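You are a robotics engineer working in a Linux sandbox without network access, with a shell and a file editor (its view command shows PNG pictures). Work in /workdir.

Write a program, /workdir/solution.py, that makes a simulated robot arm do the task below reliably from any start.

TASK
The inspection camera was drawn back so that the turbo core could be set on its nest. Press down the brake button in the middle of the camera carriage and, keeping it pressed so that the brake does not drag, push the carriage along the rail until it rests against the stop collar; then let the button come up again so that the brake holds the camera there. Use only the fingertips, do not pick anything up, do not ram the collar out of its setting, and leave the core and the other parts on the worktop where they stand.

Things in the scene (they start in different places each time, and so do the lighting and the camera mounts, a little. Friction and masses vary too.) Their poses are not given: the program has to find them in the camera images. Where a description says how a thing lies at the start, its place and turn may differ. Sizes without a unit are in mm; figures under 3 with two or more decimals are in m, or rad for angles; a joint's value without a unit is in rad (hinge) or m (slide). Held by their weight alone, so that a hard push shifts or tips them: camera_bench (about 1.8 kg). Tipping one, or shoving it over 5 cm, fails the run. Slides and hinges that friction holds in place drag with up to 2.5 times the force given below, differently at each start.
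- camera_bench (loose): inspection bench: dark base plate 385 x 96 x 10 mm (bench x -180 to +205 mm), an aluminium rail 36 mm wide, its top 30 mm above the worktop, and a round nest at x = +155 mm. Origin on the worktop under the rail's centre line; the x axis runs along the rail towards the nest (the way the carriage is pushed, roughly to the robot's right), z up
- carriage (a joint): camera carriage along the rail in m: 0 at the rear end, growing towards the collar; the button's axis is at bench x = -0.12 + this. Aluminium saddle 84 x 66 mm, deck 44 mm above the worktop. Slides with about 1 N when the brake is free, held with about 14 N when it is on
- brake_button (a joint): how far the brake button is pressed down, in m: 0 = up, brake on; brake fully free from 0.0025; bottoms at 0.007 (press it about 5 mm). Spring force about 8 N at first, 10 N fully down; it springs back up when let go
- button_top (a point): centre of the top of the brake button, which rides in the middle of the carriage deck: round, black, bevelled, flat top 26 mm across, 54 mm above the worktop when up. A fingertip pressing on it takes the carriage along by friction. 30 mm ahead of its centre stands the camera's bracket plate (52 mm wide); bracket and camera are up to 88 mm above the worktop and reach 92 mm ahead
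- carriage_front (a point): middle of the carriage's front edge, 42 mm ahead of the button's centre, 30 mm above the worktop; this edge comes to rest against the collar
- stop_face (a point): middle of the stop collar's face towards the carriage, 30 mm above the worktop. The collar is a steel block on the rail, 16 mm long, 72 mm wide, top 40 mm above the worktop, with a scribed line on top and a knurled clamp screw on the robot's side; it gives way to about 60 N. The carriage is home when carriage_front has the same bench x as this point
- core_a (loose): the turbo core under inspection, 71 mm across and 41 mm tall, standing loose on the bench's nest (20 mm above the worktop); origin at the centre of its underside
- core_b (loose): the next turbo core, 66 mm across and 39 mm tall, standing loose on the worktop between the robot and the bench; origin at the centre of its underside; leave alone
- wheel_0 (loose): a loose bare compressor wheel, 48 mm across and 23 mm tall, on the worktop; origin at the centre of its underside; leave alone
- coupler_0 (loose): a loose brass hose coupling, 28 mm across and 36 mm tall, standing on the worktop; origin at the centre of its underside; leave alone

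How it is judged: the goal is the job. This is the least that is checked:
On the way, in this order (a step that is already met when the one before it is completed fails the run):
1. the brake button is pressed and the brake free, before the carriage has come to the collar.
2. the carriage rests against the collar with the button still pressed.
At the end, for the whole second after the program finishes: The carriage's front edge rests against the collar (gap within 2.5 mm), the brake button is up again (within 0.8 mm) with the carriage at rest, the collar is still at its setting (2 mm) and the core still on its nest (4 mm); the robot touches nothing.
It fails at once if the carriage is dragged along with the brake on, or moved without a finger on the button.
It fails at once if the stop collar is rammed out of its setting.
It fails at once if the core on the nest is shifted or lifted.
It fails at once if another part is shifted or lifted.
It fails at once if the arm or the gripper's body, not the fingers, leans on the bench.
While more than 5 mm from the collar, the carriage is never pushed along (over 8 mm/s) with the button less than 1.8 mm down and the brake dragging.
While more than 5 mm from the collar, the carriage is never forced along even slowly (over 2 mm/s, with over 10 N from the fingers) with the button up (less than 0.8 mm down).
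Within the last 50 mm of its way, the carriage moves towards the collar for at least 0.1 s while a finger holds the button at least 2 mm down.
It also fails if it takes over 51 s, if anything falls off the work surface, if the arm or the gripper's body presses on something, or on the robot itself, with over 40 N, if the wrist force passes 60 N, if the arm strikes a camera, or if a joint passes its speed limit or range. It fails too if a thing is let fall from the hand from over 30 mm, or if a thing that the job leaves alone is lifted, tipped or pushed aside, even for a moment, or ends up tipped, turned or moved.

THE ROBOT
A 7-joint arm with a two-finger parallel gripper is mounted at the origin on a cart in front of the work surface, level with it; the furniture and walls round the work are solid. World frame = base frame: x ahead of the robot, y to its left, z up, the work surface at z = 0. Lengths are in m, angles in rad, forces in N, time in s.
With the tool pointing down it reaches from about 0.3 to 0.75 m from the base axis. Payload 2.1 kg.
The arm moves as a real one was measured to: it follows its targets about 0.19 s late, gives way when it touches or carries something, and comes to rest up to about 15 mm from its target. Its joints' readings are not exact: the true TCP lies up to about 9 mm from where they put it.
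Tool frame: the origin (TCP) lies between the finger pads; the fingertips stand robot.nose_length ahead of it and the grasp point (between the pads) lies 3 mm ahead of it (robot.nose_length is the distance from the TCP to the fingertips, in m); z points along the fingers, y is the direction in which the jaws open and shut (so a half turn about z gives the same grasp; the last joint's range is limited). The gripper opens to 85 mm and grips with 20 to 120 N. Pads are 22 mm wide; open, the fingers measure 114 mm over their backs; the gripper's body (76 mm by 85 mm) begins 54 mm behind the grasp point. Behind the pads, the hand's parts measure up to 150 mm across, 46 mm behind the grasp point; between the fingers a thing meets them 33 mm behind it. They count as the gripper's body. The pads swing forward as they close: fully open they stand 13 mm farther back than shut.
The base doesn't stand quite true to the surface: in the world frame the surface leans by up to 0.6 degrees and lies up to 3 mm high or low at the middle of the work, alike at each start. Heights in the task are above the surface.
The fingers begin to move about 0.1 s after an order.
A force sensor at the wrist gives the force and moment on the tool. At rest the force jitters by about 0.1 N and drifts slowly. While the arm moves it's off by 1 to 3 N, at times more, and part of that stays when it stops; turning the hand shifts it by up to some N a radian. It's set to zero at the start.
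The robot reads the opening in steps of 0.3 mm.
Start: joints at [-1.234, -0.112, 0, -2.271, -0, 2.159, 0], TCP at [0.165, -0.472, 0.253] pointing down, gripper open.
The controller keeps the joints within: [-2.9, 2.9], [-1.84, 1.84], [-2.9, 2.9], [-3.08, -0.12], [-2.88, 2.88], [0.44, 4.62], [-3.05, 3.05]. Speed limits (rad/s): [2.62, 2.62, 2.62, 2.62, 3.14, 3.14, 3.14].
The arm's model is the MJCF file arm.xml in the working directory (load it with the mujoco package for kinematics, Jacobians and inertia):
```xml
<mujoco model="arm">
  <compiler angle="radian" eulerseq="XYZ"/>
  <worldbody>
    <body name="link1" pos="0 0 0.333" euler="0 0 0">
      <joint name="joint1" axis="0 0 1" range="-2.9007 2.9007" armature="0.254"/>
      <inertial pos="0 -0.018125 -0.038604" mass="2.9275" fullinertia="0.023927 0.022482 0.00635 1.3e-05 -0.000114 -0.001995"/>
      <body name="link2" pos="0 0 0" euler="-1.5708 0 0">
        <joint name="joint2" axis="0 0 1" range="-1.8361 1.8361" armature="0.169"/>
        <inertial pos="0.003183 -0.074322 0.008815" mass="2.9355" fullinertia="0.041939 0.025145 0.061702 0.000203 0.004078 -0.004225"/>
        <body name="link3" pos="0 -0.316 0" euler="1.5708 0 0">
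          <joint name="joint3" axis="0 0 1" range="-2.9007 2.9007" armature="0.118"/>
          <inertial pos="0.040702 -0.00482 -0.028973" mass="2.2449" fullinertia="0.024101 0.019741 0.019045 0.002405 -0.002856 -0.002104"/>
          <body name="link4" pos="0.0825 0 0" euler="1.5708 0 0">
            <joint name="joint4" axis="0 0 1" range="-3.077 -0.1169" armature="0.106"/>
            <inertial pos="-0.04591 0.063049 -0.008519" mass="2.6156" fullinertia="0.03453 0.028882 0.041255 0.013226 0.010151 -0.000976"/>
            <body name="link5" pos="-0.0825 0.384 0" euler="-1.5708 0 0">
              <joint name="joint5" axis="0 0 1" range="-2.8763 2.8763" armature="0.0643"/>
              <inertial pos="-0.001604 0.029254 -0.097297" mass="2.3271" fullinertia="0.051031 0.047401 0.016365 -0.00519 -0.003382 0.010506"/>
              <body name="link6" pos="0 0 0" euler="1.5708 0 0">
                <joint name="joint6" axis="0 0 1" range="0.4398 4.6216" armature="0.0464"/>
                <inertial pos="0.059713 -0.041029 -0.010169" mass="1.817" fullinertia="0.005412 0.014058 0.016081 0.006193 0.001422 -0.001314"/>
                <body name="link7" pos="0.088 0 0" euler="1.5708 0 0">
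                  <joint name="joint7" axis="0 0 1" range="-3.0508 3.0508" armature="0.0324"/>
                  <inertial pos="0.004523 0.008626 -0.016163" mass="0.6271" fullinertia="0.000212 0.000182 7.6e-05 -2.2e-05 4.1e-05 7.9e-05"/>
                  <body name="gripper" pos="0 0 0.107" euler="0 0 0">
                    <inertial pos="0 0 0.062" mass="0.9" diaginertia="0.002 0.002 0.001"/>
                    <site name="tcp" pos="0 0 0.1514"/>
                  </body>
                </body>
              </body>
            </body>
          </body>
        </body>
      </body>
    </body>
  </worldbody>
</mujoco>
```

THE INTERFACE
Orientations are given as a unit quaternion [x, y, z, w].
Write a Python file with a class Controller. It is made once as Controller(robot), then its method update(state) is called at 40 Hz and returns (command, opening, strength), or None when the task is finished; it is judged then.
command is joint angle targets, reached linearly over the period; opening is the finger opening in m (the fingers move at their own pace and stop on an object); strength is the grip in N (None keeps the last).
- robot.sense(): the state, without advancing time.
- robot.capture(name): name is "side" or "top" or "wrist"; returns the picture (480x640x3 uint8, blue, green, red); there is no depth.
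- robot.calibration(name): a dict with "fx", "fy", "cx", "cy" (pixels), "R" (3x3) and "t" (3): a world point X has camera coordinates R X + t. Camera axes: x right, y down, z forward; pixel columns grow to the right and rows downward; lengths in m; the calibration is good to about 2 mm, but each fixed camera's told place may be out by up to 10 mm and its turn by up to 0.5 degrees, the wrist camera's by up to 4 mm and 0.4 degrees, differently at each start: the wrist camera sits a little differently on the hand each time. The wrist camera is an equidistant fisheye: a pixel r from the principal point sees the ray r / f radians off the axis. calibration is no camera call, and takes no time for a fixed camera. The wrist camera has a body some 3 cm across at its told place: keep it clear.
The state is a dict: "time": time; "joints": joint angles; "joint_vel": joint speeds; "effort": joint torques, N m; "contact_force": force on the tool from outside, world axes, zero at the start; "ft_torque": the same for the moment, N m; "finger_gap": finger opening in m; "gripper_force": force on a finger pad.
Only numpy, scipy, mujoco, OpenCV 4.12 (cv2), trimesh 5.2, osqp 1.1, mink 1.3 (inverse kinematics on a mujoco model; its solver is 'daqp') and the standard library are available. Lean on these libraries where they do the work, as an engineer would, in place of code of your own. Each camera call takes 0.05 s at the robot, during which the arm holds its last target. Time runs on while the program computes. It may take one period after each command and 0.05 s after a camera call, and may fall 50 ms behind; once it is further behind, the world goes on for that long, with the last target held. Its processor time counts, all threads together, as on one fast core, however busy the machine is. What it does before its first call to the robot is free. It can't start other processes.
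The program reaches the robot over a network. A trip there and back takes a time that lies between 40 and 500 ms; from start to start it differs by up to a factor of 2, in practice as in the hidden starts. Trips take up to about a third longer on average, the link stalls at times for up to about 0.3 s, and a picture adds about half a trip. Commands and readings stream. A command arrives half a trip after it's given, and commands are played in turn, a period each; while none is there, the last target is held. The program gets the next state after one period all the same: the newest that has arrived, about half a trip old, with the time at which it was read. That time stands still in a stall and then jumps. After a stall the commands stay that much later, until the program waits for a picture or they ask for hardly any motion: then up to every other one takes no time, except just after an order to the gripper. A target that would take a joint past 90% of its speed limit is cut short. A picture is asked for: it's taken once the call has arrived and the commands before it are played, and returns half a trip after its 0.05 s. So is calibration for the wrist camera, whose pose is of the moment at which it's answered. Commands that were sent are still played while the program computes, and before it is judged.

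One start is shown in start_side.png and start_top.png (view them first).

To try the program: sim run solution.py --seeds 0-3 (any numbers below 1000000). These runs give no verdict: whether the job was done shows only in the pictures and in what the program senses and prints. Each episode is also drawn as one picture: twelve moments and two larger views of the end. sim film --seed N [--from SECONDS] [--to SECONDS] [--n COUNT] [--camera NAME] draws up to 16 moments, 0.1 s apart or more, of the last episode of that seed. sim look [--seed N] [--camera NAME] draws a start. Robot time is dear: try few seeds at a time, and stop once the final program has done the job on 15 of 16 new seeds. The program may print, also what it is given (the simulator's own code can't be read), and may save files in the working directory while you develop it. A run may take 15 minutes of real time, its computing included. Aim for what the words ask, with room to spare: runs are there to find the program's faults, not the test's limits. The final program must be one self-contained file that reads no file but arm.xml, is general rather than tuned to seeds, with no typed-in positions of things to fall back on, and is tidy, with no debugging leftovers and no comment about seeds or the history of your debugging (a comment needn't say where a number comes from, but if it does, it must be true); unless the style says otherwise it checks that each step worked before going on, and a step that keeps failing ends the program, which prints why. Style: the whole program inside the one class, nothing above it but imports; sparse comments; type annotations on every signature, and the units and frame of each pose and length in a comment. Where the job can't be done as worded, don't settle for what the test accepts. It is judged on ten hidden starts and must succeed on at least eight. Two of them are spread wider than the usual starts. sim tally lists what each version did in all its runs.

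View /workdir/start_side.png

View /workdir/start_top.png

```bash
cd /workdir; ls -la; sim --help; sim run --help; sim look --help; sim film --help; nproc
```

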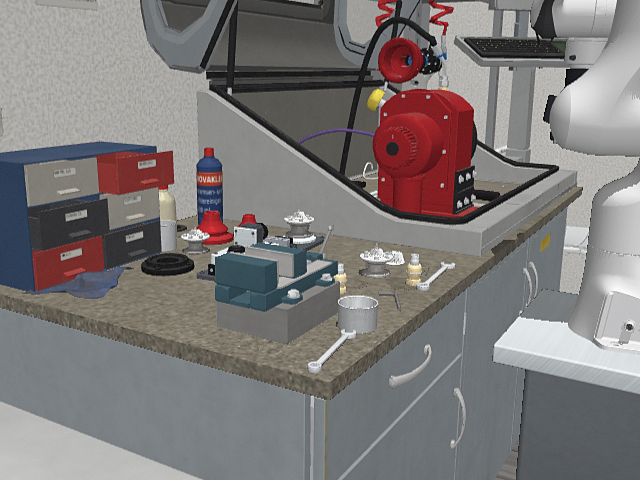

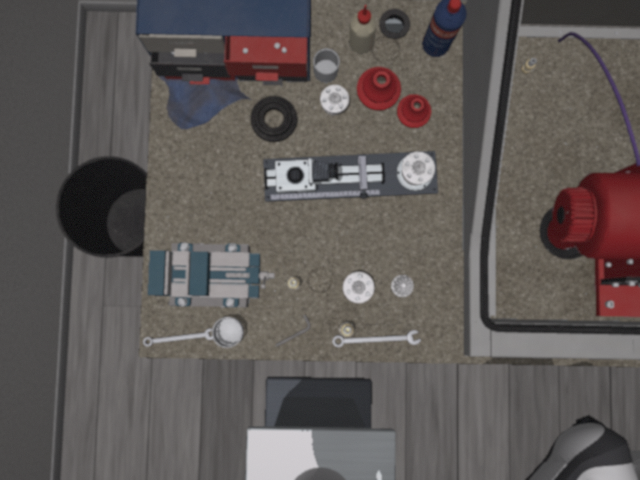

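```text
total 872
drwxr-xr-x  3 agent agent   4096 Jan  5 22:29 .
drwxr-xr-x 23 root  root    4096 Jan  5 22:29 ..
-rw-r--r--  1 agent agent   2519 Jan  1  1970 arm.xml
drwxr-xr-x  2 agent agent   4096 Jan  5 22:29 pics
-rw-r--r--  1 agent agent 495870 Jan  1  1970 start_side.png
-rw-r--r--  1 agent agent 375618 Jan  1  1970 start_top.png
usage: sim [-h] {run,look,film,tally} ...

positional arguments:
  {run,look,film,tally}

options:
  -h, --help            show this help message and exit
usage: sim run [-h] [--seeds SEEDS] [--film] program

positional arguments:
  program

options:
  -h, --help     show this help message and exit
  --seeds SEEDS
  --film
usage: sim look [-h] [--seed SEED] [--camera CAMERA]

options:
  -h, --help       show this help message and exit
  --seed SEED
  --camera CAMERA
usage: sim film [-h] [--seed SEED] [--from START] [--to STOP] [--n N]
                [--camera CAMERA]

options:
  -h, --help       show this help message and exit
  --seed SEED
  --from START
  --to STOP
  --n N
  --camera CAMERA
4
```

```bash
cd /workdir; for s in 0 1 2 3 4 5; do sim look --seed $s --camera top; done; sim look --seed 0 --camera wrist; ls pics; sim tally
```

```text
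picture: /workdir/pics/look_1.png
picture: /workdir/pics/look_2.png
picture: /workdir/pics/look_3.png
picture: /workdir/pics/look_4.png
picture: /workdir/pics/look_5.png
picture: /workdir/pics/look_6.png
picture: /workdir/pics/look_7.png
look_1.png
look_2.png
look_3.png
look_4.png
look_5.png
look_6.png
look_7.png
no runs yet
```

```bash
cd /workdir; python -c "
import cv2,numpy as np
im=[cv2.imread(f'pics/look_{i}.png') for i in range(1,8)]
print([i.shape for i in im])
cv2.imwrite('m.png',np.vstack([np.hstack(im[:3]),np.hstack(im[3:6])]))
"
```

View /workdir/m.png

View /workdir/pics/look_7.png

```text
[(480, 640, 3), (480, 640, 3), (480, 640, 3), (480, 640, 3), (480, 640, 3), (480, 640, 3), (480, 640, 3)]
```

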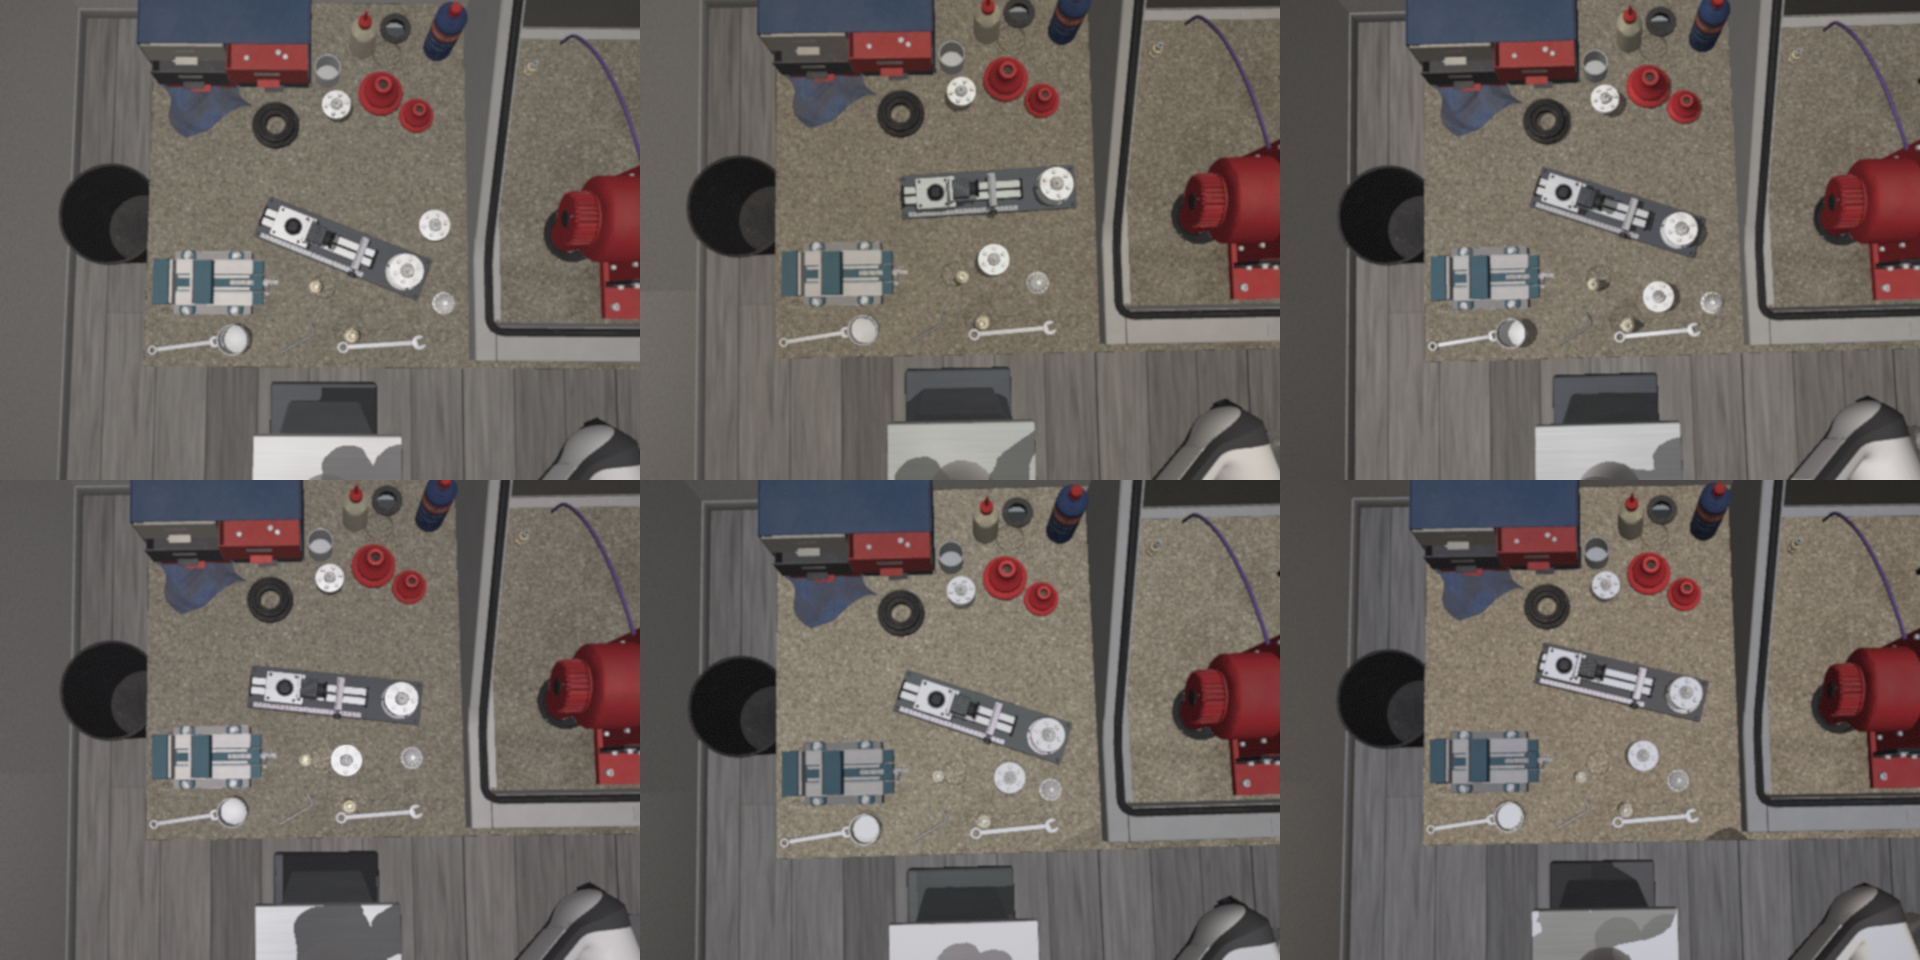

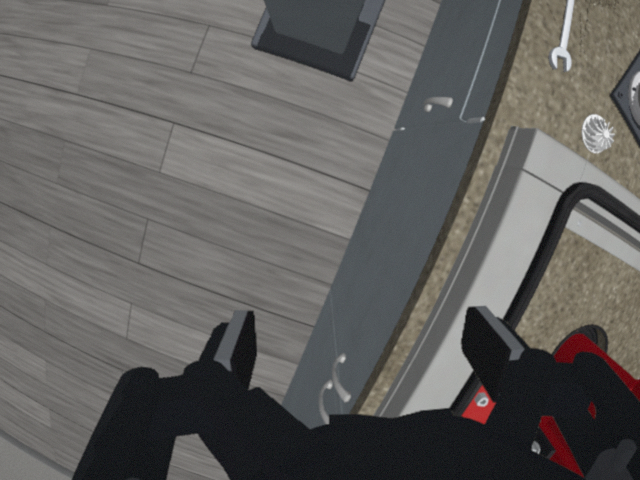

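```bash
cd /workdir; mkdir -p d; cat > probe.py <<'E'
import numpy as np, cv2, pickle, time
class Controller:
    def __init__(s, robot):
        s.r=robot
    def update(s, st):
        np.set_printoptions(precision=4,suppress=True)
        print(st, s.r.nose_length, [a for a in dir(s.r) if a[0]!='_'])
        o={}
        for n in ['top','side','wrist']:
            o[n]=(s.r.capture(n),s.r.calibration(n)); c=o[n][1]
            print(n,c,-np.array(c['R']).T@c['t'], s.r.sense()['time'])
        o['st']=st
        pickle.dump(o,open('d/probe.pkl','wb'))
        return None
E
sim run probe.py --seeds 0; ls d pics
```

```text
seed 0: ran (1.86 s)
  peaks (forces smoothed over 0.04 s; joint_speed as a share of its limit): {'wrist_N': 0.05, 'joint_speed': 0.0}
  printed:
    {'time': 0.0, 'joints': array([-1.234 , -0.1096,  0.    , -2.2709, -0.    ,  2.1592,  0.    ]), 'joint_vel': array([-0.0009, -0.0003, -0.0006,  0.0001,  0.0005,  0.0012,  0.0001]), 'effort': array([ -0.288 , -26.9345,  -0.3734,  23.028 ,   0.656 ,   2.4409,
             0.0809]), 'contact_force': array([0., 0., 0.]), 'ft_torque': array([-0.003 , -0.002 , -0.0046]), 'gripper_force': 0.0, 'finger_gap': 0.085428} 0.022 ['MotionError', 'calibration', 'capture', 'nose_length', 'sense']
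    top {'fx': 623.5114915695101, 'fy': 623.5114915695101, 'cx': 318.0504027797035, 'cy': 244.88997467415967, 'R': array([[-0.0002, -1.    , -0.002 ],
           [-0.9947,  0.0004, -0.1032],
           [ 0.1032,  0.0019, -0.9947]]), 't': array([0.0227, 0.5637, 1.3228])} [0.4242 0.02   1.3739] 0.125
    side {'fx': 691.1942525530944, 'fy': 691.1942525530944, 'cx': 314.47567944002816, 'cy': 236.2288916479146, 'R': array([[-0.868 , -0.4961, -0.0228],
           [-0.1037,  0.226 , -0.9686],
           [ 0.4857, -0.8383, -0.2476]]), 't': array([0.4671, 0.1115, 1.0834])} [-0.1092  1.1148  0.3869] 0.2833
    wrist {'fx': 371.64829954431775, 'fy': 371.64829954431775, 'cx': 318.1179499246165, 'cy': 242.06032768371543, 'R': array([[ 0.9436,  0.3311, -0.0001],
           [ 0.3179, -0.9057,  0.2806],
           [ 0.0928, -0.2648, -0.9598]]), 't': array([ 0.0164, -0.5149,  0.2387])} [ 0.126  -0.4086  0.3737] 0.525
1 run
d:
probe.pkl

pics:
look_1.png
look_2.png
look_3.png
look_4.png
look_5.png
look_6.png
look_7.png
```

```bash
cd /workdir; cat > a.py <<'E'
import pickle,numpy as np,mujoco,cv2
np.set_printoptions(precision=4,suppress=True)
o=pickle.load(open('d/probe.pkl','rb'))
m=mujoco.MjModel.from_xml_path('arm.xml');d=mujoco.MjData(m)
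d.qpos[:]=o['st']['joints'];mujoco.mj_kinematics(m,d)
p=d.site_xpos[0];R=d.site_xmat[0].reshape(3,3);print(p,R)
c=o['wrist'][1];C=-c['R'].T@c['t'];print(R.T@(C-p),R.T@c['R'].T)
im,c=o['top']
xs=np.arange(.95,.15,-.001);ys=np.arange(.5,-.6,-.001)
X,Y=np.meshgrid(xs,ys,indexing='ij')
P=np.stack([X,Y,X*0+.03],-1)@c['R'].T+c['t']
u=P[...,0]/P[...,2]*c['fx']+c['cx'];v=P[...,1]/P[...,2]*c['fy']+c['cy']
cv2.imwrite('m.png',cv2.remap(im,u.astype('f4'),v.astype('f4'),cv2.INTER_CUBIC))
E
python a.py
```

View /workdir/m.png

```text
[ 0.1652 -0.4717  0.2522] [[ 0.3305 -0.9438 -0.0007]
 [-0.9438 -0.3305  0.002 ]
 [-0.0021 -0.     -1.    ]]
[-0.0728  0.0161 -0.1212] [[-0.0007  0.9592  0.2826]
 [-1.     -0.0007 -0.0001]
 [ 0.0001 -0.2826  0.9592]]
```

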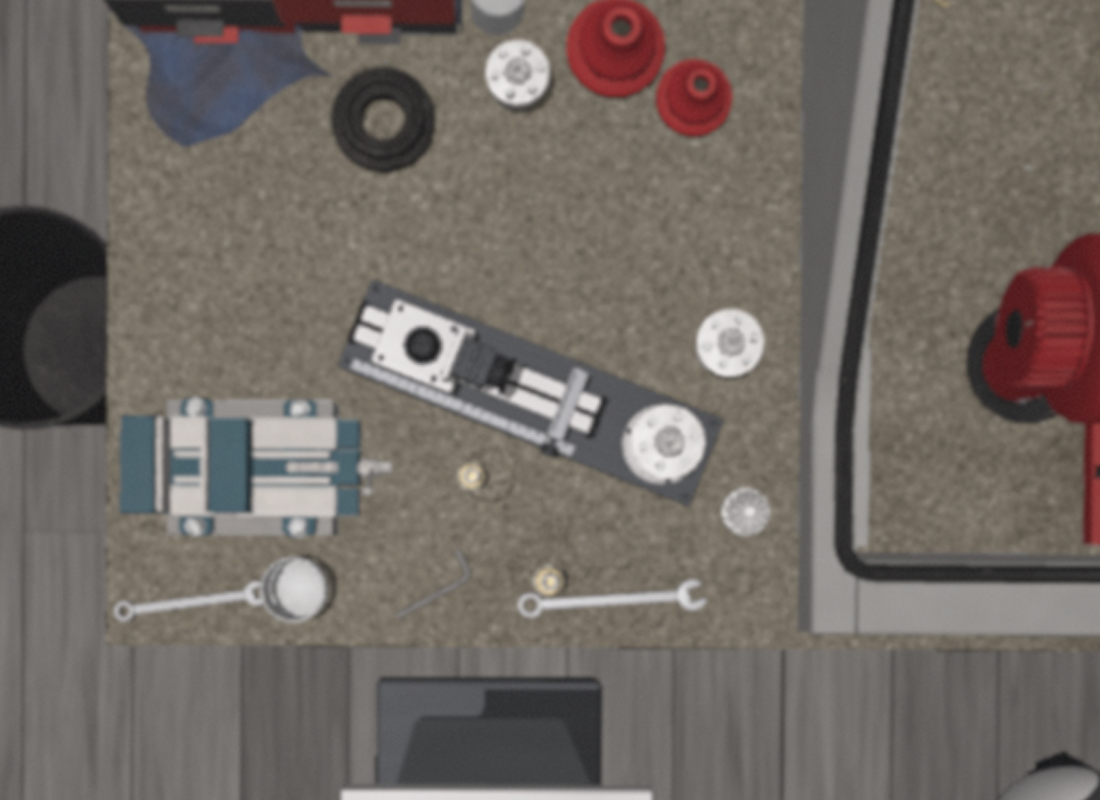

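```bash
cd /workdir; cat > base.py <<'E'
from typing import Any, Generator, Optional

import cv2
import mink
import mujoco
import numpy as np
from scipy.interpolate import CubicSpline


class Controller:
    PERIOD = 0.025
    def __init__(self, robot):
        self.robot = robot
        self.model = mujoco.MjModel.from_xml_path("arm.xml")
        self.data = mujoco.MjData(self.model)
        self.config = mink.Configuration(self.model)
        self.tool_task = mink.FrameTask("tcp", "site", 1.0, 0.5)
        self.posture_task = mink.PostureTask(self.model, [0, 0, 0.02, 0, 0, 0, 0])
        self.posture_task.set_target(np.zeros(7))
        self.limits = [mink.ConfigurationLimit(self.model, min_distance_from_limits=0.05)]
        self.steps = self.run()

    def update(self, state):
        self.state = state
        c = next(self.steps, None)
        if c is None: return None
        self.command = c
        return c, 0.0, 40.0

    def tip_pose(self, q):
        self.data.qpos[:] = q
        mujoco.mj_kinematics(self.model, self.data)
        R = self.data.site_xmat[0].reshape(3, 3).copy()
        return self.data.site_xpos[0] + 0.022 * R[:, 2], R

    def solve(self, tip, R, seed, n=3):
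        self.config.update(seed)
        self.tool_task.set_target(mink.SE3.from_rotation_and_translation(mink.SO3.from_matrix(R), tip - 0.022 * R[:, 2]))
        for _ in range(n):
            v = mink.solve_ik(self.config, [self.tool_task, self.posture_task], 1.0, "daqp", damping=1e-4 if n<10 else 1e-2, limits=self.limits)
            self.config.integrate_inplace(v, 1.0)
        return self.config.q.copy()

    @staticmethod
    def axes(yaw):
        c, s = np.cos(yaw), np.sin(yaw)
        return np.array([[c, -s, 0], [s, c, 0], [0, 0, 1.0]])

    @staticmethod
    def sample(image, cal, pts, fisheye):
        P = pts @ np.asarray(cal["R"]).T + cal["t"]
        r = np.hypot(P[..., 0], P[..., 1]) + 1e-12
        k = np.arctan2(r, P[..., 2]) / r if fisheye else 1 / P[..., 2]
        u = (P[..., 0] * k * cal["fx"] + cal["cx"]).astype(np.float32)
        v = (P[..., 1] * k * cal["fy"] + cal["cy"]).astype(np.float32)
        return cv2.remap(image, u, v, cv2.INTER_LINEAR)

    @staticmethod
    def grid(xs, ys, z):
        X, Y = np.meshgrid(xs, ys)
        return np.stack([X, Y, np.full_like(X, z)], -1)

    def find_bench(self, image, cal):
        image = image.astype(np.float32)
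        grey = image.mean(2)
        step = 0.002
        pts = self.grid(np.arange(0.3, 0.85, step), np.arange(-0.35, 0.45, step), 0.05)
        flat = self.sample(grey, cal, pts, False)
        r = np.hypot(*np.mgrid[-15:16, -15:16]) * step
        ring = ((r > 0.021) & (r < 0.026)).astype(np.uint8)
        disc = (r < 0.011).astype(np.uint8)
        score = cv2.GaussianBlur(cv2.erode(flat, ring) - cv2.filter2D(flat, -1, disc/disc.sum()), (0, 0), 1)
        button = pts.reshape(-1, 3)[score.argmax()]
        warmth = (image[..., 2] - image[..., 0]) / (grey + 10)
        warmth = np.clip(warmth,0,0.3)
        yaws = -np.pi / 2 + np.radians(np.arange(-70, 70, 0.5))
        lanes = self.grid(np.arange(-0.04, 0.26, 0.003), np.array([-0.056, -0.052, -0.044, -0.04, 0.04, 0.044, 0.052, 0.056]), 0.01)
        w = np.array([1, 1, -1, -1, -1, -1, 1, 1]) / 4
        fits = [w @ self.sample(warmth, cal, lanes @ self.axes(y).T + button * [1, 1, 0], False).mean(1) for y in yaws]
        s2=score.copy(); s2[np.linalg.norm(pts-button,axis=-1)<.03]=-99
        print('top',button,np.degrees(yaws[np.argmax(fits)]),score.max(),s2.max(),max(fits))
        return button, yaws[np.argmax(fits)]
E
cat > t.py <<'E'
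from base import *
import pickle,time,glob
c=Controller(None);cal=pickle.load(open('d/probe.pkl','rb'))['top'][1]
for f in [f'pics/look_{i}.png' for i in range(1,7)]+['start_top.png']:
    t=time.time();c.find_bench(cv2.imread(f),cal);print(time.time()-t)
q=np.array([-1.234, -0.112, 0, -2.271, -0, 2.159, 0]);q[0]=0;q[6]=-1.5
R=c.axes(-1.57)@np.diag([-1,1,-1.])
q=c.solve(np.array([.6,.1,.15]),R,q,30);print(q,c.tip_pose(q))
t=time.time();q=c.solve(np.array([.6,.1,.14]),R,q);print(time.time()-t,c.tip_pose(q))
E
python t.py
```

```text
Traceback (most recent call last):
  File "/workdir/t.py", line 3, in <module>
    c=Controller(None);cal=pickle.load(open('d/probe.pkl','rb'))['top'][1]
  File "/workdir/base.py", line 21, in __init__
    self.steps = self.run()
                 ^^^^^^^^
AttributeError: 'Controller' object has no attribute 'run'
```

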